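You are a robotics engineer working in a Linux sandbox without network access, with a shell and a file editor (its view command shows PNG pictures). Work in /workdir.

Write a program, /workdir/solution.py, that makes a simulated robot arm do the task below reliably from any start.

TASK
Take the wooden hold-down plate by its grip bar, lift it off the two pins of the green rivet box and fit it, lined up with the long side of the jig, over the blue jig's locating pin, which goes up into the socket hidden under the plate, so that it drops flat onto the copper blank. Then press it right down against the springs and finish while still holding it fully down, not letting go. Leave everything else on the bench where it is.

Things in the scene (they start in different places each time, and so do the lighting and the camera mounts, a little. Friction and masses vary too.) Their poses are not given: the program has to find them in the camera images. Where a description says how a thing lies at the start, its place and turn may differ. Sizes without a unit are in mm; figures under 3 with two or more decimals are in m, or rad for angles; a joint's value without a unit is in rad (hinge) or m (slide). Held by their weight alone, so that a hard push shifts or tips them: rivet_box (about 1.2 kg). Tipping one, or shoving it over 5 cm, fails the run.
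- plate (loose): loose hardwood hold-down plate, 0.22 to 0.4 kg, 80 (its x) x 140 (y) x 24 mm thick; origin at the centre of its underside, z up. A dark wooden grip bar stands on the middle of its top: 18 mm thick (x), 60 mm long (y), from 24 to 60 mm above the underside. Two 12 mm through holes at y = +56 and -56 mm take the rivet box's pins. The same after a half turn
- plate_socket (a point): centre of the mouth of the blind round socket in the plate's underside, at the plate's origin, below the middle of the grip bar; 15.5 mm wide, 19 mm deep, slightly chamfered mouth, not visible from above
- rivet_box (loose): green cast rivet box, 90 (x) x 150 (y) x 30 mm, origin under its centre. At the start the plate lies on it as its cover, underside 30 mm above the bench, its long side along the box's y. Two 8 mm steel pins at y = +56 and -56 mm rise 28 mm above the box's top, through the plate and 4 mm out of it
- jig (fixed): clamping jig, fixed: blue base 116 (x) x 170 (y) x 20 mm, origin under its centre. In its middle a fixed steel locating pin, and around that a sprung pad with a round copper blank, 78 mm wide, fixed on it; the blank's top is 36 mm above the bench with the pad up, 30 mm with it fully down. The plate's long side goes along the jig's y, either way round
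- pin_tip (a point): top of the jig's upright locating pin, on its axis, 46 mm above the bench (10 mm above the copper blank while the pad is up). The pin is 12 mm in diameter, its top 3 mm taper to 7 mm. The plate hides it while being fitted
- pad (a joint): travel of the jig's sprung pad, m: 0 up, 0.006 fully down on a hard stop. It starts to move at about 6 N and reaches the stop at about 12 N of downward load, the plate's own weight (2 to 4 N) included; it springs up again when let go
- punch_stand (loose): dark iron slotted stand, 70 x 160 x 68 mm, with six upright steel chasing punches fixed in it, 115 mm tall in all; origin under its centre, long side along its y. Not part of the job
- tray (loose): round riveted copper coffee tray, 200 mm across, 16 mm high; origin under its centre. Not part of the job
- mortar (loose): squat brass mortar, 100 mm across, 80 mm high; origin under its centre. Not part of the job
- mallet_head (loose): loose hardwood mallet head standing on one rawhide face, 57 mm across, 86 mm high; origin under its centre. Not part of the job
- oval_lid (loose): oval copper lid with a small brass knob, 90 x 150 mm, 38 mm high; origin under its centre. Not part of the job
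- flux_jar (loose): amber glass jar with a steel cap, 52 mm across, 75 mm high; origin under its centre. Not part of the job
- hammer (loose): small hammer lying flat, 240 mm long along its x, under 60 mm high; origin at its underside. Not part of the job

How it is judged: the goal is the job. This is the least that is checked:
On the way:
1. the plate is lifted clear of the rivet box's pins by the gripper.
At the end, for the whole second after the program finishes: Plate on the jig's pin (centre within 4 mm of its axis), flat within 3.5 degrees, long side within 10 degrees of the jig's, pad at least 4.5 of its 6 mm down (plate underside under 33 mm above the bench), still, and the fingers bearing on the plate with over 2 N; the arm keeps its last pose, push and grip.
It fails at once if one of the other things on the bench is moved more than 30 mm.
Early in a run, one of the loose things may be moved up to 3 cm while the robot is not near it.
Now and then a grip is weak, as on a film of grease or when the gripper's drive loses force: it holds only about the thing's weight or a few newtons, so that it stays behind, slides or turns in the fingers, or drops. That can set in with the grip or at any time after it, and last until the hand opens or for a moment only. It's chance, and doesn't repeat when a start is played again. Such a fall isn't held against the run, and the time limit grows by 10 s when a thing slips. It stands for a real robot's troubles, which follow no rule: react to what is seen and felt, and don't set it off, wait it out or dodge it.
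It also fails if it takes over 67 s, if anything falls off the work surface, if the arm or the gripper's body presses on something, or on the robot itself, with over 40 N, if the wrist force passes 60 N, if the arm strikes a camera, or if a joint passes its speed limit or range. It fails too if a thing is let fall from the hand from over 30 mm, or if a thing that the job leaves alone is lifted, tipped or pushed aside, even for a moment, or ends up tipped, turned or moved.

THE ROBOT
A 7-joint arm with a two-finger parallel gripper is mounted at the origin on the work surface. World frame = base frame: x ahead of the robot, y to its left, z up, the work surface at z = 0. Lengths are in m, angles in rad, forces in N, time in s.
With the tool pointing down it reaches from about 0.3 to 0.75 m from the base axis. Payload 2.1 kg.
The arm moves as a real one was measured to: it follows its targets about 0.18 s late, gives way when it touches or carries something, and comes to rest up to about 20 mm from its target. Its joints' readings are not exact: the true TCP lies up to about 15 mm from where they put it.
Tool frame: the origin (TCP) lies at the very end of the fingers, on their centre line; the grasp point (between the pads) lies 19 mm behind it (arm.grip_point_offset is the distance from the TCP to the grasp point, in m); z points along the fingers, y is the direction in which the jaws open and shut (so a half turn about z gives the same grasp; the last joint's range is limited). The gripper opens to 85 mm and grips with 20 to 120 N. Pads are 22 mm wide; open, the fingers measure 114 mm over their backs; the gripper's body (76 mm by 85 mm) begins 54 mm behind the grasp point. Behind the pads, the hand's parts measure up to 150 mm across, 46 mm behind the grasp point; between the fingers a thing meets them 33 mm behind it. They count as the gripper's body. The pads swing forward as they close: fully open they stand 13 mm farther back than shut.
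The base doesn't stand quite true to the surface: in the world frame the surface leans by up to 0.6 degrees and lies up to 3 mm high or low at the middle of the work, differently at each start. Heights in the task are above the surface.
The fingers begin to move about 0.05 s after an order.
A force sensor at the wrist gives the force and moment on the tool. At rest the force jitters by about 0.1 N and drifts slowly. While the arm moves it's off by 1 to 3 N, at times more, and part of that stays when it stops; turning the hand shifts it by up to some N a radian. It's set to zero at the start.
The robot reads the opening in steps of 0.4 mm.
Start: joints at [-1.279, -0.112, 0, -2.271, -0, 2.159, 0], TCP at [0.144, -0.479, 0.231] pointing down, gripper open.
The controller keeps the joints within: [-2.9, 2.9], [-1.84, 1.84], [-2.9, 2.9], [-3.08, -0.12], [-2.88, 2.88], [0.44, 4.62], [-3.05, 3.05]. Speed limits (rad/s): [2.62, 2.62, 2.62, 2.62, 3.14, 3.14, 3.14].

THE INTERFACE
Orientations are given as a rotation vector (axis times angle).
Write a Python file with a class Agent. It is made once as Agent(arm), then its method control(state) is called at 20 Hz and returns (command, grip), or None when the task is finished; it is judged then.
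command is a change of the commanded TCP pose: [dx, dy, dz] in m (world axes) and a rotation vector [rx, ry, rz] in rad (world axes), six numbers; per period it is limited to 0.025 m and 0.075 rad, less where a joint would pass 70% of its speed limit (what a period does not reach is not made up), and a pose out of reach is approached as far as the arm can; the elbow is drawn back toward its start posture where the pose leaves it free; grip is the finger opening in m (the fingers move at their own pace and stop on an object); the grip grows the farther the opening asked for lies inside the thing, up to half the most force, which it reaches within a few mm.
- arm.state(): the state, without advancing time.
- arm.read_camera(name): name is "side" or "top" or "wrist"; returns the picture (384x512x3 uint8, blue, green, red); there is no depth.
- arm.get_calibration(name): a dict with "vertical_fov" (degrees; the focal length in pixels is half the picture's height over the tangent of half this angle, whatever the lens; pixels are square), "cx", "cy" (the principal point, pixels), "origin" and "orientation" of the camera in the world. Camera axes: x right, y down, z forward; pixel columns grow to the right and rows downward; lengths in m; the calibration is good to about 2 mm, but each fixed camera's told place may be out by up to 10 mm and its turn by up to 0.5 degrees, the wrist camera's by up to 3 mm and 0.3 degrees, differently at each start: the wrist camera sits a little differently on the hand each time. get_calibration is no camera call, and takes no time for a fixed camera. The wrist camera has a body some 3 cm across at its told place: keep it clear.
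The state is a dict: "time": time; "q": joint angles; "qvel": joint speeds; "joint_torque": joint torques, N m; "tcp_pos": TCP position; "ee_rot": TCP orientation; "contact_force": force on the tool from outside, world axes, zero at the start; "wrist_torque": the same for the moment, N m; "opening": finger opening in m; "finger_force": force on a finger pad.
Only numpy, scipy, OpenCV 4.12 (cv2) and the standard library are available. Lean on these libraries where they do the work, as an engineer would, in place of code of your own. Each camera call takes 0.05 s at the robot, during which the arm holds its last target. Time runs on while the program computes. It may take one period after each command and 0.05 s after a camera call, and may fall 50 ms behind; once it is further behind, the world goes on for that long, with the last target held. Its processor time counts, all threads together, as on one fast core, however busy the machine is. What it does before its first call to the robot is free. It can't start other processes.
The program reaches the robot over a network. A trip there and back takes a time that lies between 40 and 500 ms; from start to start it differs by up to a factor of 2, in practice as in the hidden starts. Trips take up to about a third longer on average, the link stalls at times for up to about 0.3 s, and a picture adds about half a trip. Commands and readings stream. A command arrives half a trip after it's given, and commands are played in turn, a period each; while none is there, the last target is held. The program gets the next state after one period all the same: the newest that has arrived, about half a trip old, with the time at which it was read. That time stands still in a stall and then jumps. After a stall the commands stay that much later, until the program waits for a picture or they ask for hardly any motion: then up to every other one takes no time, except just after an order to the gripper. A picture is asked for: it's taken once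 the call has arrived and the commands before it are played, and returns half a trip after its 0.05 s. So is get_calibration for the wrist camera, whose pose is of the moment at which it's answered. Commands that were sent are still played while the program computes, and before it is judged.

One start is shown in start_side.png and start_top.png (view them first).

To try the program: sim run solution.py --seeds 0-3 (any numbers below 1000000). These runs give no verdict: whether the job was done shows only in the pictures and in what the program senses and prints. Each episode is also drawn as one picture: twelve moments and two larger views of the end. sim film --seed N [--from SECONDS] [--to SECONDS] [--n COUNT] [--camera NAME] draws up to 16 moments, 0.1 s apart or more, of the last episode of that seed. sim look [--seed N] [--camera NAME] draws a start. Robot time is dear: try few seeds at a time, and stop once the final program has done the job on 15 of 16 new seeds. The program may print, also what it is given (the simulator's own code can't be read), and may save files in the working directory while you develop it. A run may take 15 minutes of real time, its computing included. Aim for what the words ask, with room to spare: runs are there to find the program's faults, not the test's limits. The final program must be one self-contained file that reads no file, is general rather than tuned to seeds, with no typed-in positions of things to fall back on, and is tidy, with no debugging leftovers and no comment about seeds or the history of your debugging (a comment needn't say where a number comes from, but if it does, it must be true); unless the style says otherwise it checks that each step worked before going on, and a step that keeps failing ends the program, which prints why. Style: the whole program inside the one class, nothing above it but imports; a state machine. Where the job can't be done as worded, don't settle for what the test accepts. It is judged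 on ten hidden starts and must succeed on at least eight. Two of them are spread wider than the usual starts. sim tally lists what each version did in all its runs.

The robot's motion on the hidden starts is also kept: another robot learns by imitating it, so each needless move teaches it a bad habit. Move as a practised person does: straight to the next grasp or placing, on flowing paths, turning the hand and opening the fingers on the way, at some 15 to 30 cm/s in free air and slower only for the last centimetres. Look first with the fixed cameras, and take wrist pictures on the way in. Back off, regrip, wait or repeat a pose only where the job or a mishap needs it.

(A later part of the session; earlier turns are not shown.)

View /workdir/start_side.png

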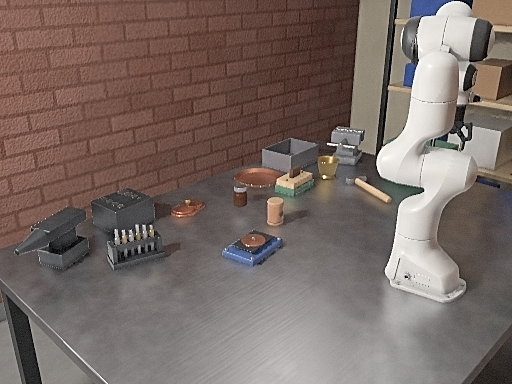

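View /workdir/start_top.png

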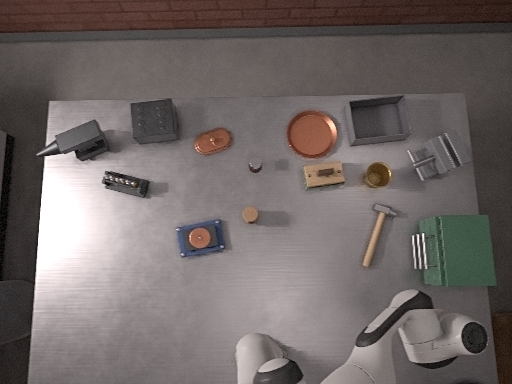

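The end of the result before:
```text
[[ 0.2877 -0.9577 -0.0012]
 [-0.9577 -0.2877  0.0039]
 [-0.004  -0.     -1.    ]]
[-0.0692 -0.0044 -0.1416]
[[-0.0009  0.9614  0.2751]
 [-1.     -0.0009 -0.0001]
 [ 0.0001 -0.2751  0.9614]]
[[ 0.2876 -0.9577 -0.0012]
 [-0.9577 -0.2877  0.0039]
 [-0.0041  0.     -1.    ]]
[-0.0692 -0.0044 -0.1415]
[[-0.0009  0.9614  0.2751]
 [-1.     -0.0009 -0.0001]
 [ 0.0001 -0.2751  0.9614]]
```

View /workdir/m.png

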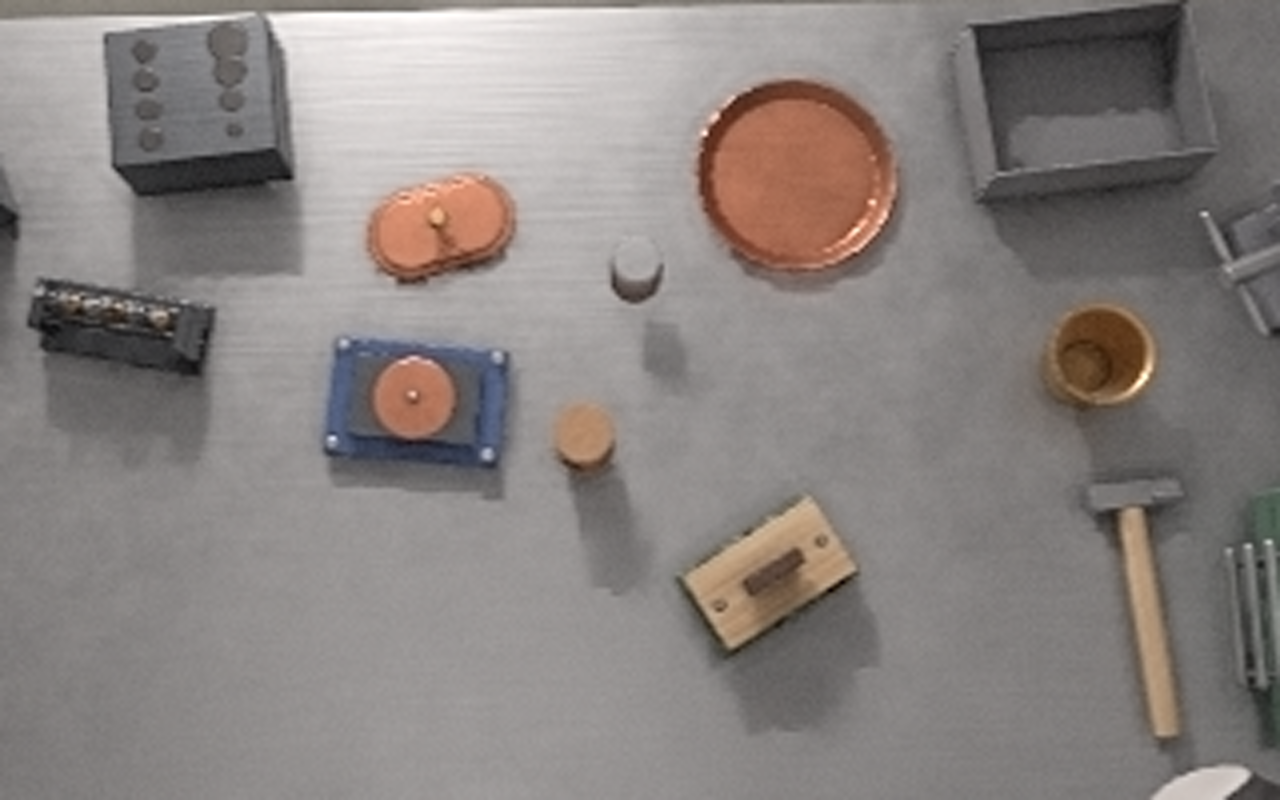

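```bash
cd /workdir; mkdir -p tops; time (for s in $(seq 100 139); do p=$(sim look --seed $s --camera top | awk '{print $2}'); mv $p tops/t$s.png; done); python3 -c "
import cv2,numpy as np
I=[cv2.imread(f'tops/t{i}.png')[110:290,70:430] for i in range(100,140)]
cv2.imwrite('m.png',np.vstack([np.hstack(I[k*5:k*5+5]) for k in range(8)]))"
```

View /workdir/m.png

```text

real	1m23.021s
user	0m1.306s
sys	0m0.288s
```

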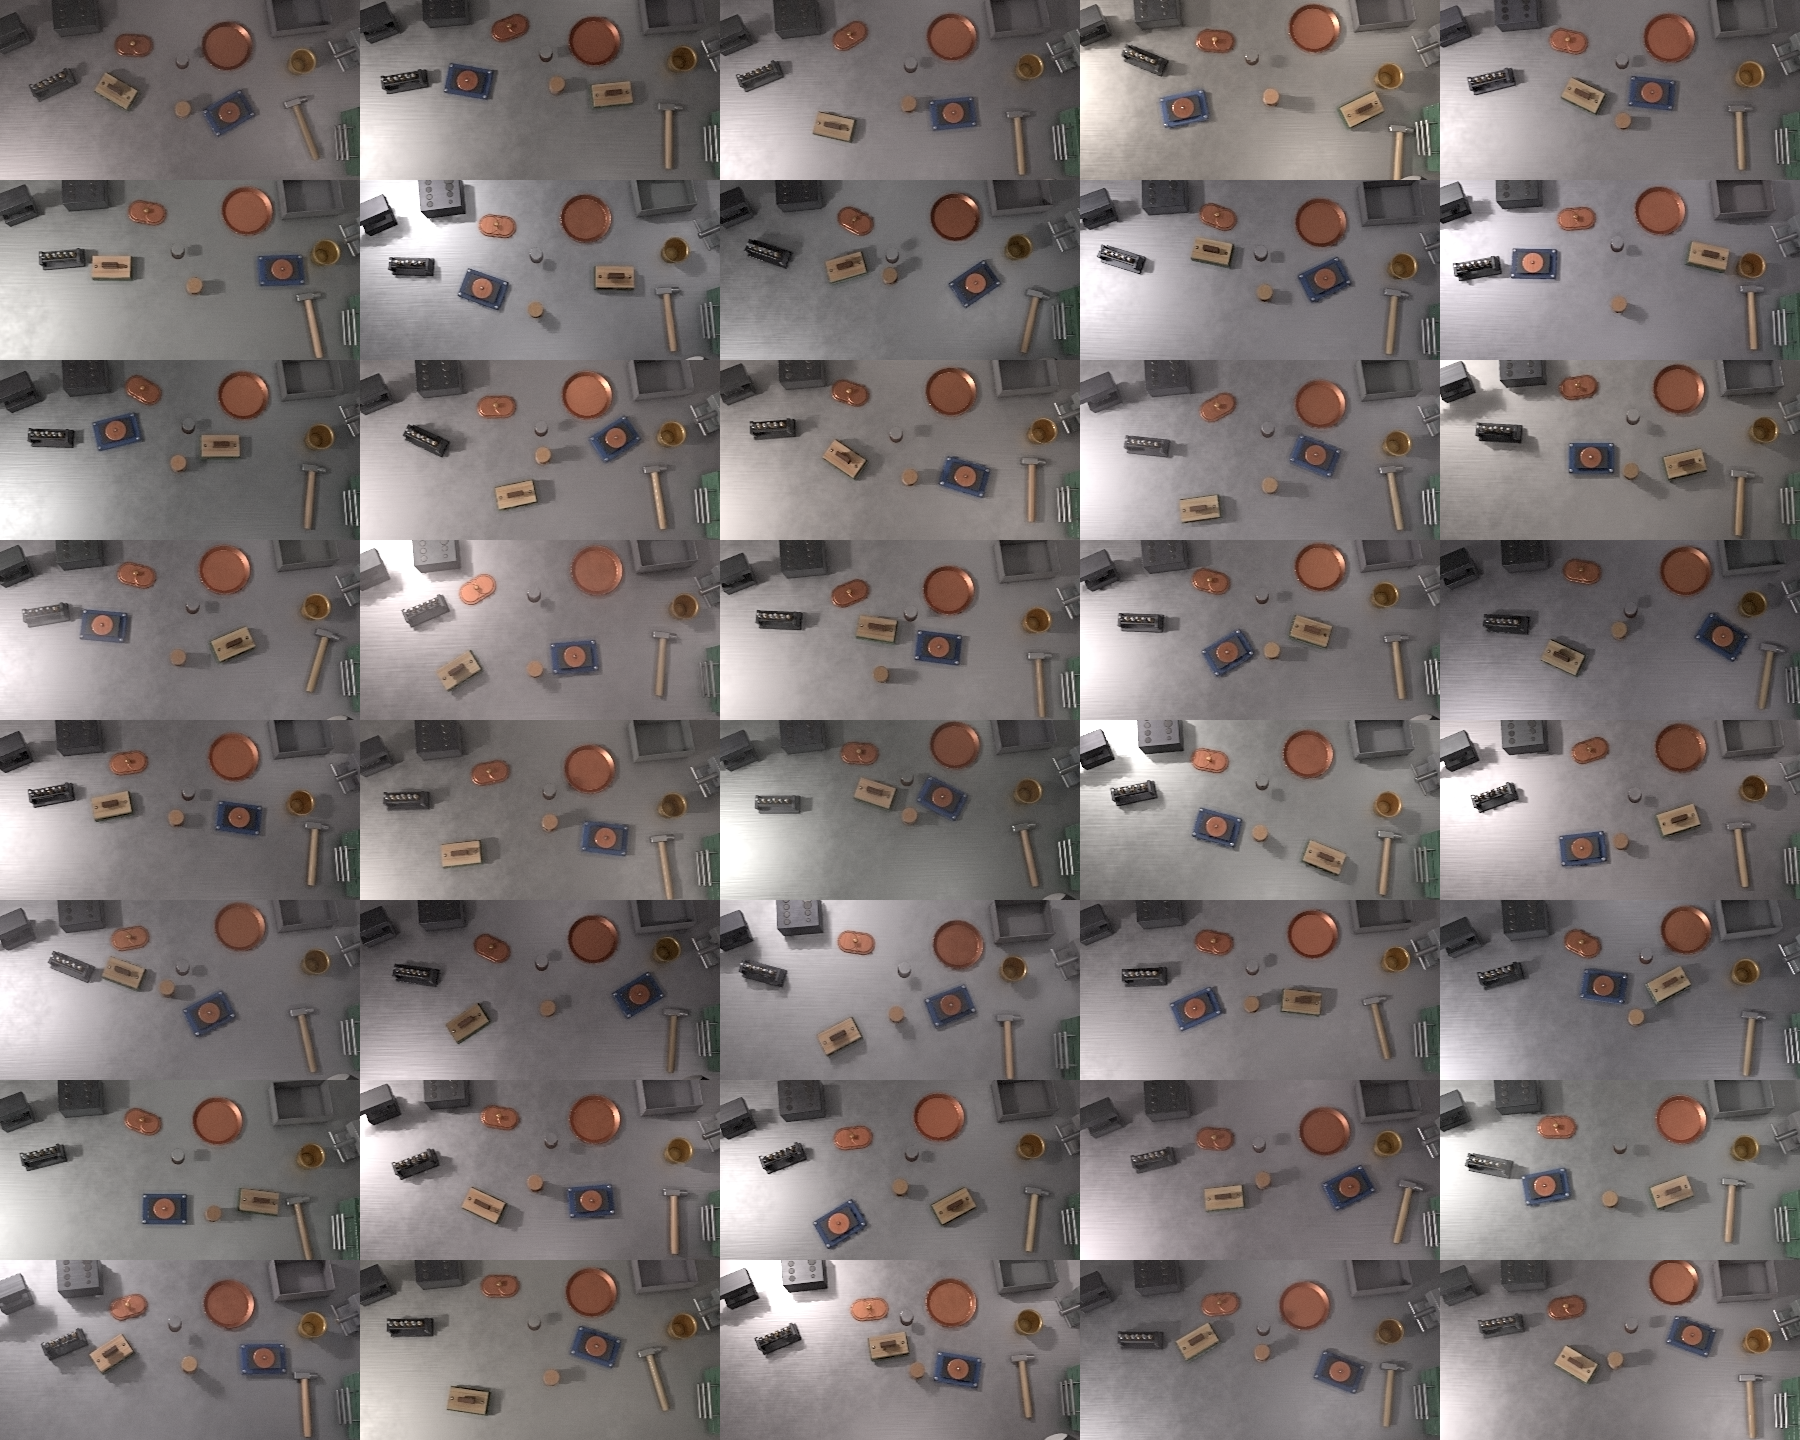

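```bash
cd /workdir; cat > toptest.py <<'E'
import pickle,numpy as np,cv2,time,glob
from scipy.spatial.transform import Rotation as R
cal=pickle.load(open('d/p0_0.pkl','rb'))['top'][1]
def proj(cal,P):
    c=(P-cal['origin'])@R.from_rotvec(cal['orientation']).as_matrix()
    f=192/np.tan(np.radians(cal['vertical_fov'])/2)
    return c[...,:2]/c[...,2:]*f+[cal['cx'],cal['cy']]
def chroma(im):
    L=np.log(im.astype(np.float32)+6)
    a=L[...,2]-L[...,1];b=L[...,1]-L[...,0]
    return a-np.median(a[::4,::4]),b-np.median(b[::4,::4])
def wood(im):
    a,b=chroma(im)
    return np.clip((b-.08)/.1,0,1)*np.clip((.62-b)/.1,0,1)*np.clip((b+.06-a)/.08,0,1)*np.clip((a-.02)/.05,0,1)
def blue(im):
    a,b=chroma(im)
    return np.clip((-a-b-.15)/.2,0,1)*np.clip((-b-.05)/.1,0,1)
def search(cal,m,z,outer,inner):
    s=.004
    X,Y=np.meshgrid(np.arange(.15,.9,s),np.arange(-.65,.65,s),indexing='ij')
    uv=proj(cal,np.dstack([X,Y,X*0+z])).astype(np.float32)
    w=cv2.remap(m,uv,None,cv2.INTER_LINEAR)
    k=np.arange(-30,31)*s;U,V=np.meshgrid(k,k,indexing='ij')
    best=(-1,)
    for t in np.radians(np.arange(-90,90,6)):
        x=abs(U*np.cos(t)+V*np.sin(t));y=abs(-U*np.sin(t)+V*np.cos(t))
        box=lambda h,g=0:np.clip(.5-np.maximum(x-h[0]-g,y-h[1]-g)/s,0,1)
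        f=box(outer)-box(inner);r=box(outer,.012)-box(outer)
        K=(f/f.sum()-r/r.sum()*.8-.3*box(inner)/box(inner).sum()).astype(np.float32)
        c=cv2.filter2D(w,-1,K);_,v,_,(j,i)=cv2.minMaxLoc(c)
        if v>best[0]:best=(v,X[i,j],Y[i,j],t)
    return best
if __name__=='__main__':
  O=[]
  for f in sorted(glob.glob('tops/*.png')):
    im=cv2.imread(f);t=time.process_time()
    p=search(cal,wood(im),.054,(.04,.07),(.009,.03));j=search(cal,blue(im),.02,(.058,.085),(.04,.06))
    print(f,np.round(p,3),np.round(j,3),round(time.process_time()-t,3))
    o=np.dstack([blue(im),wood(im),wood(im)])*200+im*.2
    for r,z in((p,.054),(j,.02)):
        cv2.circle(o,tuple(proj(cal,np.array([r[1],r[2],z])).astype(int)),3,(0,0,255),-1)
    O.append(o[110:290,70:430])
  cv2.imwrite('m.png',np.vstack([np.hstack(O[k*5:k*5+5]) for k in range(8)]))
E
python3 toptest.py
```

View /workdir/m.png

```text
tops/t100.png [ 0.582  0.57   0.266 -0.628] [ 0.482  0.482 -0.154  0.524] 0.268
tops/t101.png [ 0.625  0.55  -0.242  0.105] [ 0.679  0.614  0.306 -0.209] 0.262
tops/t102.png [ 0.554  0.434  0.274 -0.209] [ 0.645  0.478 -0.17   0.105] 0.262
tops/t103.png [ 0.554  0.49  -0.354  0.314] [0.695 0.51  0.318 0.209] 0.256
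tops/t104.png [ 0.58   0.554  0.166 -0.419] [ 0.671  0.558 -0.094 -0.105] 0.252
tops/t105.png [ 0.31   0.634 -0.526  0.733] [ 0.678  0.566 -0.358  0.   ] 0.262
tops/t106.png [ 0.611  0.534 -0.25  -0.105] [ 0.465  0.506  0.246 -0.314] 0.26
tops/t107.png [0.598 0.586 0.23  0.314] [ 0.477  0.514 -0.258  0.524] 0.255
tops/t108.png [ 0.588  0.646  0.206 -0.209] [ 0.679  0.534 -0.218  0.419] 0.263
tops/t109.png [ 0.497  0.618 -0.31  -0.209] [0.408 0.606 0.358 0.   ] 0.261
tops/t110.png [ 0.401  0.578 -0.122  0.   ] [0.656 0.654 0.274 0.209] 0.259
tops/t111.png [0.553 0.406 0.118 0.209] [ 0.668  0.614 -0.262  0.524] 0.258
tops/t112.png [ 0.491  0.538  0.234 -0.628] [ 0.683  0.466 -0.218 -0.314] 0.256
tops/t113.png [0.571 0.354 0.25  0.105] [ 0.628  0.546 -0.182 -0.419] 0.252
tops/t114.png [ 0.58   0.51  -0.214  0.209] [0.737 0.546 0.138 0.   ] 0.252
tops/t115.png [ 0.562  0.51  -0.17   0.419] [ 0.26   0.598  0.322 -0.105] 0.271
tops/t116.png [0.451 0.422 0.334 0.524] [ 0.539  0.466 -0.102  0.105] 0.259
tops/t117.png [ 0.66   0.578  0.114 -0.209] [ 0.694  0.502 -0.118 -0.105] 0.253
tops/t118.png [ 0.614  0.562 -0.166 -0.314] [0.634 0.49  0.15  0.524] 0.262
tops/t119.png [ 0.552  0.47   0.238 -0.419] [ 0.645  0.538 -0.362 -0.628] 0.263
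tops/t120.png [0.524 0.594 0.282 0.209] [ 0.678  0.538 -0.198 -0.209] 0.259
tops/t121.png [0.426 0.414 0.318 0.105] [ 0.582  0.458 -0.218 -0.105] 0.26
tops/t122.png [ 0.304  0.626 -0.454  0.524] [ 0.551  0.618 -0.134 -0.524] 0.26
tops/t123.png [ 0.531  0.386 -0.206 -0.314] [ 0.623  0.51   0.194 -0.314] 0.266
tops/t124.png [ 0.543  0.526 -0.19   0.314] [0.683 0.43  0.17  0.105] 0.264
tops/t125.png [ 0.55   0.638  0.238 -0.419] [ 0.526  0.482 -0.082  0.419] 0.257
tops/t126.png [0.606 0.454 0.298 0.628] [ 0.685  0.546 -0.35   0.524] 0.266
tops/t127.png [0.579 0.398 0.254 0.419] [ 0.561  0.51  -0.162  0.314] 0.261
tops/t128.png [ 0.625  0.522 -0.126 -0.105] [0.695 0.506 0.274 0.419] 0.258
tops/t129.png [ 0.622  0.59  -0.158  0.524] [ 0.67   0.59   0.09  -0.209] 0.26
tops/t130.png [ 0.554  0.442 -0.262 -0.105] [0.693 0.426 0.09  0.   ] 0.258
tops/t131.png [ 0.569  0.438  0.238 -0.419] [ 0.678  0.45  -0.162  0.105] 0.25
tops/t132.png [ 0.587  0.43  -0.17   0.419] [0.634 0.374 0.258 0.524] 0.257
tops/t133.png [0.56  0.466 0.162 0.105] [ 0.714  0.498 -0.31   0.419] 0.26
tops/t134.png [ 0.384  0.478 -0.162  0.419] [0.569 0.518 0.314 0.209] 0.25
tops/t135.png [0.428 0.562 0.286 0.524] [ 0.652  0.534 -0.29   0.   ] 0.266
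tops/t136.png [ 0.569  0.382  0.294 -0.209] [ 0.685  0.582 -0.186 -0.314] 0.261
tops/t137.png [0.556 0.586 0.07  0.105] [ 0.72   0.494 -0.19  -0.209] 0.259
tops/t138.png [0.544 0.61  0.262 0.524] [ 0.308  0.482 -0.27  -0.419] 0.266
tops/t139.png [ 0.582  0.518  0.19  -0.628] [ 0.512  0.622 -0.25  -0.314] 0.26
[ WARN:0@11.505] global loadsave.cpp:1063 imwrite_ Unsupported depth image for selected encoder is fallbacked to CV_8U.
```

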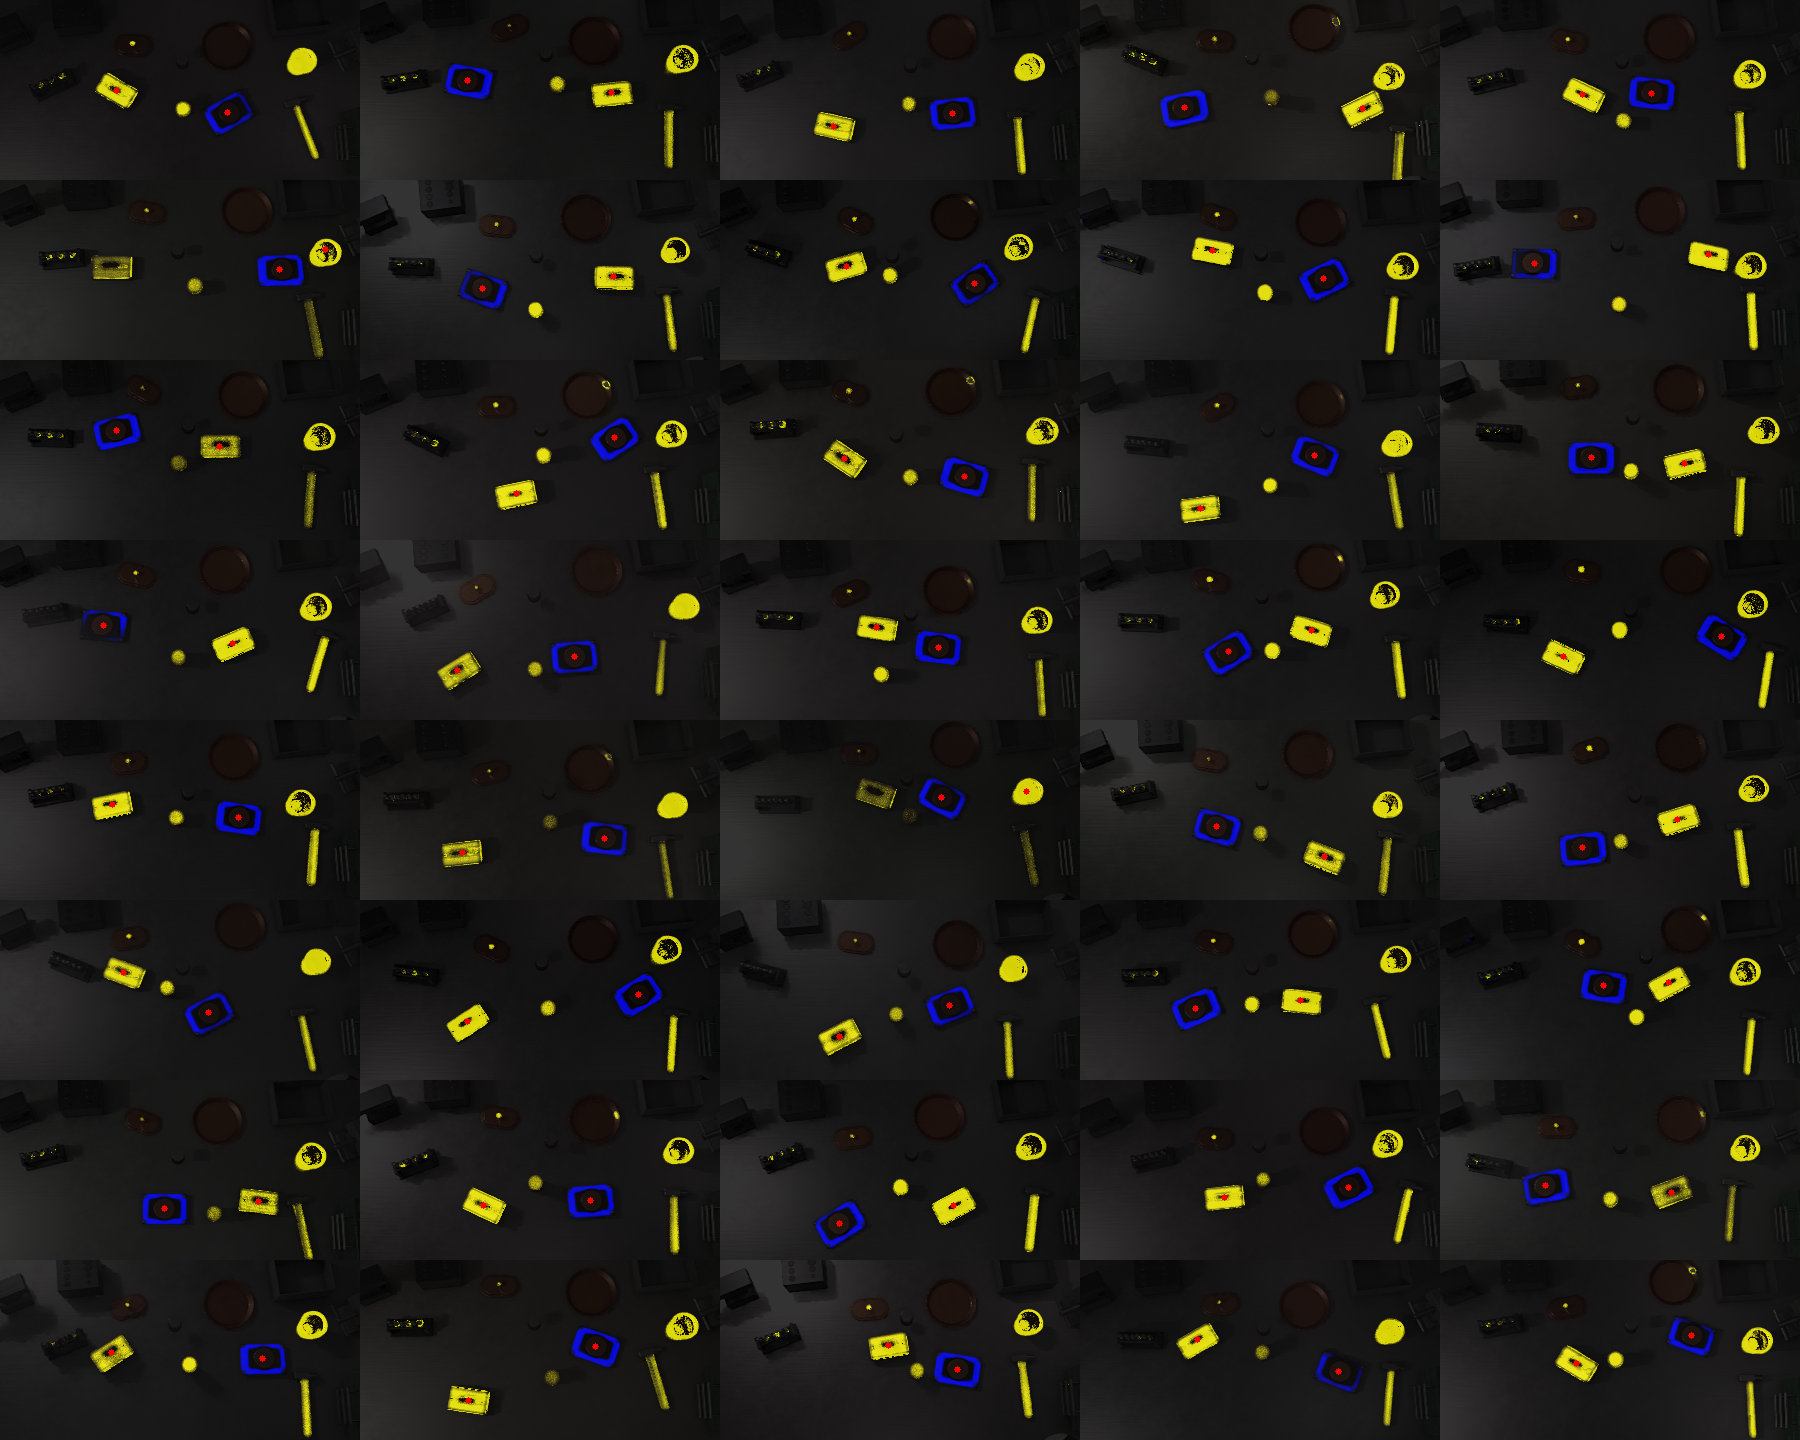

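```bash
cd /workdir; cat > probe1.py <<'E'
import numpy as np, cv2, pickle, time, os
from scipy.spatial.transform import Rotation as R
E
sed -n '/^def proj/,/^if __name__/p' toptest.py | grep -v __name__ >> probe1.py
cat >> probe1.py <<'E'
def down(y): return R.from_euler('z',y)*R.from_euler('x',np.pi)
class Agent:
    def __init__(s, arm):
        s.arm=arm; s.g=s.run(); s.log=[]; s.pics=[]; s.grip=.085
    def control(s, st):
        s.st=st
        try: c=next(s.g)
        except StopIteration:
            pickle.dump((s.log,s.pics,s.top),open('d/p1_%d.pkl'%len([f for f in os.listdir('d') if f[:2]=='p1']),'wb')); return None
        s.log.append((st,s.p.copy(),s.r.as_rotvec()))
        return c,s.grip
    def move(s,p,r,T):
        n=int(T*20);p0=s.p.copy();r0=s.r;w=(r*r0.inv()).as_rotvec()
        for i in range(1,n+1):
            u=i/n;u=u*u*(3-2*u);pn=p0+(p-p0)*u;rn=R.from_rotvec(w*u)*r0
            c=np.r_[pn-s.p,(rn*s.r.inv()).as_rotvec()];s.p=pn;s.r=rn
            yield c
    def wait(s,n):
        for i in range(n): yield np.zeros(6)
    def pic(s):
        s0=s.arm.state();im=s.arm.read_camera('wrist');s1=s.arm.state();s.pics.append((im,s.arm.get_calibration('wrist'),s0,s1))
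    def run(s):
        im=s.arm.read_camera('top');cal=s.arm.get_calibration('top');s.top=(im,cal)
        p=search(cal,wood(im),.054,(.04,.07),(.009,.03));j=search(cal,blue(im),.02,(.058,.085),(.04,.06))
        print(p,j)
        s.p=s.st['tcp_pos'].copy();s.r=R.from_rotvec(s.st['ee_rot'])
        for o,zs in((p,(.17,.125)),(j,(.17,.11,.085))):
            r=down(o[3]-np.pi/2)
            if s.p[2]<.15: yield from s.move(s.p+[0,0,.05],s.r,.6)
            for z in zs:
                t=np.array([o[1],o[2],z])
                yield from s.move(t,r,max(.6,np.linalg.norm(t-s.p)/.22))
                yield from s.wait(20); s.pic()
        for d in([.002,0,0],)*3+([-.002,0,0],)*4+([0,.002,0],)*3+([0,-.002,0],)*4:
            yield from s.move(s.p+d,s.r,.1); yield from s.wait(8)
E
sim run probe1.py --seeds 0-1
cat > plot1.py <<'E'
import pickle,numpy as np,cv2,sys
from scipy.spatial.transform import Rotation as R
np.set_printoptions(precision=1,suppress=True,linewidth=200)
I=[]
for k in (0,1):
    log,pics,top=pickle.load(open(f'd/p1_{k}.pkl','rb'))
    I.append(np.hstack([p[0] for p in pics[:2]+pics[2:5:2]]))
    for st,p,r in log[::3 if k==0 else 10]:
        print('%.2f'%st['time'],p*1e3,(st['tcp_pos']-p)*1e3,np.degrees((R.from_rotvec(st['ee_rot'])*R.from_rotvec(r).inv()).as_rotvec()),st['contact_force'])
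cv2.imwrite('m.png',np.vstack(I))
E
python3 plot1.py; python3 -c "import matplotlib"
```

View /workdir/m.png

```text
seed 0: ran (22.67 s, 0.25 s of it while the program computed)
  peaks (forces smoothed over 0.04 s; joint_speed as a share of its limit): {'wrist_N': 1.31, 'joint_speed': 0.48}
  printed:
    (0.5007754564285278, np.float64(0.4340000000000003), np.float64(0.2580000000000008), np.float64(-0.5235987755982988)) (0.7015258073806763, np.float64(0.4940000000000003), np.float64(-0.06999999999999951), np.float64(0.3141592653589793))
seed 1: ran (21.04 s, 0.23 s of it while the program computed)
  peaks (forces smoothed over 0.04 s; joint_speed as a share of its limit): {'wrist_N': 1.03, 'joint_speed': 0.4}
  printed:
    (0.6238355040550232, np.float64(0.39800000000000024), np.float64(-0.12199999999999955), np.float64(0.5235987755982988)) (0.6598103046417236, np.float64(0.5780000000000004), np.float64(0.20600000000000074), np.float64(-0.10471975511965978))
seed 0 drawn, picture: /workdir/pics/film_4_0.png
seed 1 drawn, picture: /workdir/pics/film_4_1.png
2 run
0.00 [ 144.1 -477.6  229.2] [-0.5 -0.7  0.1] [ 0.  0. -0.] [0. 0. 0.]
0.49 [ 150.8 -468.3  227.7] [ -7.1 -10.    1.7] [ 0.   0.  -0.4] [-0.  -0.  -0.1]
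0.64 [ 164.3 -449.3  224.5] [-20.4 -28.5   4.5] [ 0.1  0.  -1. ] [-0.4 -0.2  0. ]
0.78 [ 183.4 -422.6  220.1] [-35.8 -51.    5.9] [ 0.4  0.2 -1.5] [-0.6 -0.2 -0.8]
0.94 [ 206.8 -389.8  214.6] [-44.9 -67.7   4.7] [ 1.1  0.6 -1.4] [-0.9 -0.3 -0.3]
1.09 [ 233.2 -352.8  208.5] [-49.5 -79.5   5.8] [ 1.3  0.8 -1.6] [-1.4  0.1 -0. ]
1.24 [ 261.3 -313.5  201.9] [-51.9 -86.1   8.2] [ 1.3  0.9 -1.8] [-0.4 -0.3 -0.2]
1.39 [ 289.8 -273.5  195.2] [-53.3 -88.6  10.1] [ 1.3  0.9 -1.9] [ 1.2  0.7 -0.5]
1.54 [ 317.5 -234.7  188.8] [-52.2 -86.3  10.6] [ 1.3  0.9 -1.8] [-0.1  0.4  0.4]
1.69 [ 343.1 -198.9  182.8] [-51.1 -81.9  10.4] [ 1.   1.  -1.7] [ 0.1  0.2 -0.5]
1.84 [ 365.2 -168.   177.7] [-49.7 -76.7   9.9] [ 0.9  1.  -1.6] [0.4 0.8 2.3]
1.99 [ 382.5 -143.6  173.6] [-43.1 -64.8   8.7] [ 0.6  1.  -1.2] [ 0.3  0.7 -0.4]
2.14 [ 393.9 -127.7  171. ] [-34.3 -47.5   8.8] [-0.   0.8 -0.6] [ 0.9  2.8 -0.5]
2.29 [ 398. -122.  170.] [-23.4 -26.7   7. ] [-0.6  0.7  0.2] [1.9 1.5 1. ]
2.44 [ 398. -122.  170.] [-14.   -8.2   2.5] [-0.7  0.5  0.8] [ 0.2  0.8 -0. ]
2.60 [ 398. -122.  170.] [-9.   1.2 -1. ] [-0.4  0.5  1. ] [ 0.5  1.3 -0.1]
2.73 [ 398. -122.  170.] [-7.6  3.  -1.8] [-0.2  0.4  1. ] [ 0.4  0.6 -0. ]
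2.89 [ 398. -122.  170.] [-7.2  2.9 -1.5] [0.2 0.3 0.8] [0.3 0.5 0.1]
3.03 [ 398. -122.  170.] [-7.2  2.9 -1.2] [0.3 0.2 0.7] [0.5 0.5 0. ]
3.19 [ 398. -122.  170.] [-7.1  3.2 -1. ] [0.3 0.2 0.7] [ 0.5  0.4 -0.2]
3.34 [ 398.  -122.   169.1] [-7.   3.4 -0.1] [0.4 0.2 0.7] [ 0.4  0.6 -0.1]
3.77 [ 398.  -122.   158.3] [-6.9  3.4 10.4] [0.4 0.2 0.7] [ 0.4  0.6 -0.2]
3.91 [ 398.  -122.   141.9] [-6.3  3.1 26.2] [0.4 0.1 0.7] [-0.2  0.6  0.3]
4.06 [ 398.  -122.   128.3] [-3.4  2.4 34.2] [ 0.3 -0.1  0.7] [0.9 0.9 0.8]
4.22 [ 398. -122.  125.] [-1.4  1.8 22.2] [ 0.3 -0.1  0.7] [0.8 0.  0.3]
4.37 [ 398. -122.  125.] [-1.7  2.   6.2] [0.5 0.2 0.7] [1.1 0.2 0.6]
4.52 [ 398. -122.  125.] [-2.   2.3 -1.4] [0.8 0.5 0.7] [ 0.9  0.5 -0.4]
4.66 [ 398. -122.  125.] [-2.   2.4 -1.8] [0.8 0.5 0.7] [ 0.6  0.3 -0.2]
4.80 [ 398. -122.  125.] [-1.8  2.6 -1.6] [0.8 0.5 0.7] [0.6 0.6 0.2]
4.96 [ 398. -122.  125.] [-1.8  2.7 -1.5] [0.8 0.5 0.7] [0.3 0.4 0. ]
5.09 [ 398. -122.  125.] [-1.7  2.6 -1.4] [0.8 0.4 0.7] [0.4 0.5 0.1]
5.50 [ 398.  -122.   128.7] [-1.6  2.5 -4.8] [0.8 0.4 0.7] [0.5 0.4 0.1]
5.66 [ 398.  -122.   143.8] [ -1.6   2.4 -19.9] [0.8 0.4 0.7] [0.4 0.5 0.1]
5.80 [ 398. -122.  162.] [ -1.4   2.6 -37.8] [0.8 0.4 0.7] [ 0.4  0.5 -0.4]
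5.95 [ 398. -122.  174.] [  0.6   2.  -43.5] [0.7 0.1 0.7] [-0.2  0.6 -1.3]
6.11 [ 399.8 -118.7  175. ] [  0.3  -1.8 -27.1] [0.7 0.  1.1] [ 0.5  1.4 -0. ]
6.25 [ 408.5 -102.8  174.7] [ -7.5 -18.  -11.3] [ 0.5 -0.3  2.8] [0.5 1.  1.3]
6.40 [423.2 -76.1 174.3] [-21.  -41.9  -5. ] [ 0.3 -0.6  5.3] [0.1 0.5 0.8]
6.55 [442.3 -41.2 173.8] [-35.9 -64.1  -3.8] [ 0.2 -0.7  7.4] [-0.4  0.3  0.5]
6.70 [464.4  -1.  173.2] [-47.  -79.6  -1.2] [-0.2 -0.8  9.1] [-1.8 -2.7  0.8]
6.85 [488.   42.  172.5] [-53.2 -87.6   1. ] [-0.5 -1.  10.2] [-0.2  0.6 -1. ]
6.99 [511.6  85.  171.8] [-57.1 -91.3   2. ] [-0.4 -1.2 10.9] [-0.3 -0.2 -0.3]
7.14 [533.7 125.2 171.2] [-57.1 -88.4   2.2] [-0.3 -1.2 10.7] [-0.3  1.6  0.3]
7.29 [552.8 160.1 170.7] [-54.  -80.5   2.1] [-0.2 -1.1 10. ] [-0.1 -1.9 -0.7]
7.45 [567.5 186.8 170.3] [-46.  -64.5   1.6] [-0.1 -1.   8.3] [0.4 0.2 1.8]
7.61 [576.2 202.7 170. ] [-34.7 -42.8   0.5] [ 0.2 -0.8  6.1] [-0.7 -0.1 -0.9]
7.75 [578. 206. 170.] [-22.3 -18.9  -1.1] [ 0.5 -0.5  3.7] [-1.1 -0.9  1.2]
7.90 [578. 206. 170.] [-11.7  -1.3  -3.2] [ 0.7 -0.2  1.8] [-0.7  0.5  0.2]
8.05 [578. 206. 170.] [-6.2  3.3 -5. ] [ 0.8 -0.   1.2] [-0.9  0.5 -0.5]
8.20 [578. 206. 170.] [-3.9  0.9 -5.3] [ 0.5 -0.1  1. ] [-0.6  0.1 -0.3]
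8.35 [578. 206. 170.] [-2.8 -0.7 -5.2] [ 0.3 -0.2  0.9] [-0.9 -0.4 -0. ]
8.50 [578. 206. 170.] [-2.3 -1.  -5.4] [ 0.  -0.2  0.9] [-0.7 -0.3 -0. ]
8.65 [578. 206. 170.] [-2.1 -1.3 -5.7] [-0.2 -0.3  0.9] [-1.  -0.2 -0. ]
9.03 [578.  206.  165.6] [-1.3 -2.5 -1.7] [-0.6 -0.4  0.9] [-0.8 -0.3 -0.1]
9.18 [578.  206.  147.4] [-1.2 -2.6 16.4] [-0.7 -0.4  0.9] [-0.8 -0.2  0.1]
9.32 [578.  206.  125.6] [-1.5 -3.2 36.5] [-0.8 -0.3  0.8] [-0.9 -0.3  0.9]
9.47 [578.  206.  111.2] [-2.4 -3.4 39.6] [-1.   0.3  0.8] [-1.2 -0.4  0.5]
9.62 [578. 206. 110.] [-1.6 -2.2 19.2] [-0.8  0.5  0.8] [-1.  -0.9  0.6]
9.78 [578. 206. 110.] [-1.6 -1.9 -0.6] [-0.7  0.8  0.8] [-0.8 -0.7 -0.4]
9.93 [578. 206. 110.] [-1.6 -2.4 -6.9] [-0.9  1.   0.8] [-0.8 -0.3 -0.7]
10.07 [578. 206. 110.] [-1.3 -2.3 -7. ] [-0.9  0.9  0.8] [-0.6 -0.3  0.1]
10.22 [578. 206. 110.] [-1.3 -2.1 -7.1] [-1.   0.9  0.7] [-0.6 -0.4  0.1]
10.38 [578. 206. 110.] [-1.4 -2.  -7.4] [-1.   0.9  0.6] [-0.6 -0.3  0. ]
10.53 [578. 206. 110.] [-1.3 -2.  -7.6] [-1.   0.8  0.5] [-0.8 -0.4  0.1]
10.92 [578.  206.  106.1] [-1.4 -1.9 -4. ] [-1.1  0.8  0.3] [-0.6 -0.3  0. ]
11.07 [578.  206.   97.5] [-1.2 -2.1  4.6] [-1.1  0.8  0.2] [-0.8 -0.3  0.2]
11.22 [578.  206.   88.9] [-0.8 -2.1 13.1] [-1.1  0.7  0.2] [-0.6 -0.2  0.4]
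11.36 [578. 206.  85.] [-0.5 -2.  14.3] [-1.1  0.6  0.2] [-0.4 -0.   0.6]
11.52 [578. 206.  85.] [-0.9 -2.   5.7] [-1.1  0.6  0.1] [-0.6 -0.8 -0.1]
11.65 [578. 206.  85.] [-1.1 -2.  -0.9] [-1.1  0.7  0.1] [-0.9 -0.7 -0.3]
11.82 [578. 206.  85.] [-1.3 -2.1 -3.3] [-1.1  0.7  0. ] [-0.7 -0.3  0.1]
11.97 [578. 206.  85.] [-1.2 -2.  -3.3] [-1.1  0.7 -0.1] [-0.6 -0.5  0.1]
12.12 [578. 206.  85.] [-1.3 -1.9 -3.3] [-1.1  0.7 -0.1] [-0.7 -0.4  0. ]
12.27 [578. 206.  85.] [-1.2 -1.9 -3.4] [-1.1  0.7 -0.2] [-0.7 -0.3 -0.1]
12.42 [579. 206.  85.] [-2.2 -1.9 -3.4] [-1.1  0.7 -0.3] [-0.8 -0.5  0.3]
12.82 [580. 206.  85.] [-3.3 -1.8 -3.5] [-1.2  0.7 -0.3] [-0.7 -0.3  0.2]
12.96 [580. 206.  85.] [-3.1 -2.1 -3.5] [-1.2  0.7 -0.4] [-0.7 -0.2  0.4]
13.11 [580. 206.  85.] [-3.  -2.5 -3.5] [-1.2  0.7 -0.5] [-0.8 -0.1  0.3]
13.26 [582. 206.  85.] [-5.  -2.6 -3.6] [-1.2  0.7 -0.5] [-0.8 -0.2  0.1]
13.41 [582. 206.  85.] [-5.  -2.5 -3.6] [-1.2  0.7 -0.6] [-0.8 -0.4  0. ]
13.56 [582. 206.  85.] [-4.8 -2.8 -3.6] [-1.2  0.7 -0.6] [-0.7 -0.3  0.3]
13.71 [584. 206.  85.] [-6.7 -3.1 -3.7] [-1.2  0.7 -0.7] [-0.8 -0.3  0. ]
13.87 [584. 206.  85.] [-6.8 -3.  -3.7] [-1.2  0.7 -0.7] [-0.6 -0.1  0. ]
14.01 [584. 206.  85.] [-6.6 -3.3 -3.7] [-1.2  0.7 -0.7] [-0.7 -0.3  0. ]
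14.17 [583. 206.  85.] [-5.5 -3.7 -3.7] [-1.2  0.7 -0.7] [-0.6 -0.3  0.3]
14.31 [582. 206.  85.] [-4.5 -3.7 -3.7] [-1.2  0.7 -0.7] [-0.7 -0.2  0.1]
14.45 [582. 206.  85.] [-4.6 -3.5 -3.7] [-1.2  0.7 -0.7] [-1.1 -0.1  0. ]
14.61 [582. 206.  85.] [-4.7 -2.9 -3.7] [-1.2  0.7 -0.7] [-0.8 -0.2  0.1]
14.76 [580. 206.  85.] [-2.8 -2.8 -3.7] [-1.2  0.7 -0.7] [-0.7 -0.1 -0. ]
14.91 [580. 206.  85.] [-2.8 -2.9 -3.7] [-1.2  0.7 -0.7] [-0.7 -0.3  0.1]
15.06 [580. 206.  85.] [-2.9 -2.5 -3.8] [-1.2  0.7 -0.7] [-0.6 -0.2 -0. ]
15.21 [578. 206.  85.] [-1.  -2.3 -3.8] [-1.2  0.7 -0.7] [-0.8 -0.4 -0. ]
15.37 [578. 206.  85.] [-1.  -2.3 -3.8] [-1.2  0.7 -0.7] [-0.7 -0.5  0.1]
15.51 [578. 206.  85.] [-1.1 -2.  -3.8] [-1.2  0.7 -0.7] [-0.7 -0.2  0.1]
15.64 [577. 206.  85.] [-0.2 -1.7 -3.8] [-1.2  0.7 -0.7] [-0.9 -0.4 -0.1]
15.81 [576. 206.  85.] [ 0.7 -1.6 -3.8] [-1.2  0.7 -0.7] [-0.7 -0.3  0. ]
15.96 [576. 206.  85.] [ 0.7 -1.7 -3.8] [-1.2  0.7 -0.7] [-0.9 -0.5  0.1]
16.11 [576. 206.  85.] [ 0.6 -1.2 -3.8] [-1.2  0.7 -0.7] [-1.  -0.7 -0.1]
16.27 [576. 208.  85.] [ 0.5 -3.  -3.8] [-1.2  0.7 -0.7] [-0.9 -0.4 -0. ]
16.41 [576. 208.  85.] [ 0.4 -2.8 -3.8] [-1.2  0.7 -0.7] [-0.8 -0.6  0. ]
16.56 [576. 208.  85.] [ 0.  -1.7 -3.8] [-1.2  0.7 -0.6] [-0.8 -0.4 -0.4]
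16.71 [576. 210.  85.] [-0.2 -3.1 -3.8] [-1.2  0.7 -0.6] [-0.8 -0.3 -0.1]
16.86 [576. 210.  85.] [-0.2 -3.2 -3.8] [-1.2  0.7 -0.6] [-0.8 -0.4 -0. ]
17.01 [576. 210.  85.] [-0.5 -2.4 -3.8] [-1.2  0.7 -0.6] [-0.8 -0.5  0.1]
17.16 [576. 211.  85.] [-0.8 -2.5 -3.9] [-1.2  0.7 -0.5] [-0.7 -0.2  0.1]
17.31 [576. 212.  85.] [-0.8 -3.4 -3.8] [-1.2  0.7 -0.5] [-0.7 -0.3 -0.1]
17.45 [576. 212.  85.] [-0.9 -3.1 -3.8] [-1.2  0.7 -0.5] [-0.8 -0.3  0.3]
17.60 [576. 212.  85.] [-1.3 -2.1 -3.9] [-1.2  0.7 -0.4] [-0.8 -0.3  0.1]
17.76 [576. 210.  85.] [-1.4  0.3 -3.8] [-1.2  0.7 -0.4] [-0.7 -0.3 -0. ]
17.91 [576. 210.  85.] [-1.3 -0.2 -3.9] [-1.2  0.7 -0.4] [-0.7 -0.1 -0.1]
18.06 [576. 210.  85.] [-0.9 -1.3 -3.9] [-1.3  0.7 -0.5] [-0.6 -0.2  0. ]
18.20 [576. 208.  85.] [-0.7  0.3 -3.9] [-1.3  0.7 -0.6] [-0.7 -0.3  0.1]
18.36 [576. 208.  85.] [-0.7  0.3 -3.9] [-1.3  0.7 -0.6] [-0.8 -0.2 -0. ]
18.50 [576. 208.  85.] [-0.4 -0.5 -3.9] [-1.3  0.7 -0.6] [-1.  -0.3  0.2]
18.65 [576. 207.  85.] [-0.2 -0.2 -3.9] [-1.3  0.7 -0.7] [-0.8 -0.3 -0.1]
18.81 [576. 206.  85.] [-0.2  0.8 -3.8] [-1.3  0.7 -0.7] [-0.7 -0.3 -0.1]
18.96 [576. 206.  85.] [-0.   0.3 -3.9] [-1.3  0.7 -0.7] [-0.7 -0.3 -0.1]
19.09 [576. 206.  85.] [ 0.3 -0.6 -3.9] [-1.3  0.7 -0.7] [-0.8 -0.5 -0.1]
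19.26 [576. 204.  85.] [ 0.4  1.2 -3.9] [-1.3  0.7 -0.7] [-0.8 -0.5 -0.1]
19.42 [576. 204.  85.] [ 0.5  0.9 -3.9] [-1.3  0.7 -0.7] [-0.7 -0.3  0. ]
19.56 [576. 204.  85.] [ 0.8 -0.  -3.9] [-1.3  0.6 -0.7] [-0.7 -0.5 -0.2]
0.00 [ 143.8 -477.8  229.3] [-0.2 -0.4  0. ] [ 0. -0.  0.] [0. 0. 0.]
0.88 [ 161.9 -431.9  225.6] [-16.7 -42.    0.1] [0.5 0.1 3. ] [-0.8 -0.8 -0.2]
1.38 [ 203.3 -326.9  217.2] [-28.  -83.2   1.5] [1.5 0.8 5.9] [-0.   1.  -0.9]
1.88 [ 258.8 -186.3  205.8] [-28.6 -99.6   4.6] [1.3 0.6 7.3] [ 1.2 -0.6 -0.3]
2.38 [318.9 -33.9 193.5] [-29.5 -98.9   5.8] [0.7 0.5 7.6] [ 0.5 -1.3 -0.8]
2.88 [374.3 106.6 182.2] [-42.7 -92.6   6.1] [-1.2  0.6  6.7] [ 1.6 -1.9  0.2]
3.38 [415.7 211.7 173.7] [-34.8 -70.9   5.7] [-1.7 -0.3  4.7] [ 1.8 -1.2 -0.9]
3.88 [433.8 257.6 170. ] [-18.  -32.6   2.3] [-1.8 -0.1  2.3] [ 3.1 -0.7  0.3]
4.38 [434. 258. 170.] [-7.6 -3.6 -2.3] [-0.2  0.9  0.8] [ 2.1 -1.4 -0.4]
4.88 [434. 258. 170.] [-7.6 -2.9 -1.2] [-0.1  0.9  0.7] [ 2.2 -1.6 -0.3]
5.64 [434. 258. 132.] [-6.8 -3.  33.2] [-0.2  0.9  0.7] [ 1.7 -1.6  0.4]
6.13 [434. 258. 125.] [-4.4 -0.3 -1.5] [0.2 1.6 0.7] [ 2.  -1.5 -0.8]
6.64 [434. 258. 125.] [-4.4 -0.3 -4.3] [-0.1  1.6  0.8] [ 2.4 -1.5  0. ]
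7.42 [434.  258.  156.2] [ -3.6  -1.5 -36.5] [-0.4  1.4  0.8] [ 2.  -1.3 -0.5]
7.92 [438.4 233.7 174.6] [ -2.1  23.9 -11.8] [-0.7 -0.1 -3.5] [ 2.2 -0.3  1.5]
8.42 [464.   94.  172.5] [-10.3 102.5  -6.9] [ -1.2   0.3 -14.8] [ 1.4 -0.5  0.4]
8.92 [489.6 -45.7 170.4] [-11.3  80.2  -3.9] [ -0.7   1.  -13.4] [ 0.6 -0.4  1.1]
9.43 [494. -70. 170.] [-9.1  3.7 -1. ] [-0.2  0.4 -2.1] [ 0.2 -0.7  1. ]
9.93 [494. -70. 170.] [-7.   3.1 -2.5] [-0.2  0.5 -1. ] [ 0.1  0.2 -0.1]
10.72 [494.  -70.  147.4] [-7.   3.  20.2] [-0.3  0.5 -1. ] [-0.1 -0.1  0. ]
11.23 [494. -70. 110.] [-1.6  0.5 15.3] [-0.8  0.5 -0.8] [-0.4  1.  -0.2]
11.74 [494. -70. 110.] [-2.1  0.1 -5.1] [-0.9  1.  -0.8] [0.1 0.  0. ]
12.50 [494.  -70.  106.1] [-2.1  0.3 -1.3] [-0.8  1.  -0.8] [0.1 0.2 0. ]
13.01 [494. -70.  85.] [-1.1  0.2 12.7] [-0.9  0.7 -0.8] [ 0.2 -0.6  0.2]
13.51 [494. -70.  85.] [-1.8  0.2 -1.8] [-0.8  0.9 -0.7] [-0.2  0.2  0.1]
13.99 [495. -70.  85.] [-2.8  0.4 -1.8] [-0.8  0.9 -0.7] [-0.2  0.1  0.2]
14.77 [497. -70.  85.] [-4.5  0.8 -1.7] [-0.8  0.9 -0.7] [-0.1  0.2  0.1]
15.26 [499. -70.  85.] [-6.3  1.1 -1.7] [-0.7  0.8 -0.7] [-0.2  0.1 -0. ]
15.75 [499. -70.  85.] [-6.   1.4 -1.6] [-0.7  0.8 -0.7] [ 0.1 -0.  -0.1]
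16.27 [497. -70.  85.] [-4.   1.2 -1.7] [-0.7  0.8 -0.7] [-0.  -0.1  0.1]
16.77 [495. -70.  85.] [-2.1  1.  -1.7] [-0.6  0.8 -0.7] [-0.1  0.  -0.1]
17.27 [493. -70.  85.] [-0.1  0.8 -1.6] [-0.6  0.8 -0.8] [-0.   0.1 -0.1]
17.76 [492. -69.  85.] [ 0.9 -0.4 -1.7] [-0.6  0.8 -0.8] [-0.2  0.1 -0.1]
18.27 [492. -67.  85.] [ 0.9 -0.6 -1.8] [-0.6  0.8 -0.6] [-0.1  0.2 -0.2]
18.77 [492. -65.  85.] [ 0.9 -0.9 -2. ] [-0.6  0.8 -0.4] [-0.2  0.1 -0. ]
19.26 [492. -65.  85.] [ 0.9  0.7 -2.1] [-0.5  0.8 -0.3] [-0.3  0.2 -0.1]
19.75 [492. -67.  85.] [ 0.8  2.  -2.2] [-0.5  0.8 -0.3] [-0.2  0.1  0. ]
20.27 [492. -69.  85.] [ 0.5  2.3 -2.1] [-0.5  0.8 -0.5] [ 0.  0. -0.]
20.77 [492. -71.  85.] [ 0.3  2.6 -2.1] [-0.5  0.8 -0.7] [-0.1  0.2 -0.1]
Traceback (most recent call last):
  File "<string>", line 1, in <module>
    import matplotlib
ModuleNotFoundError: No module named 'matplotlib'
```

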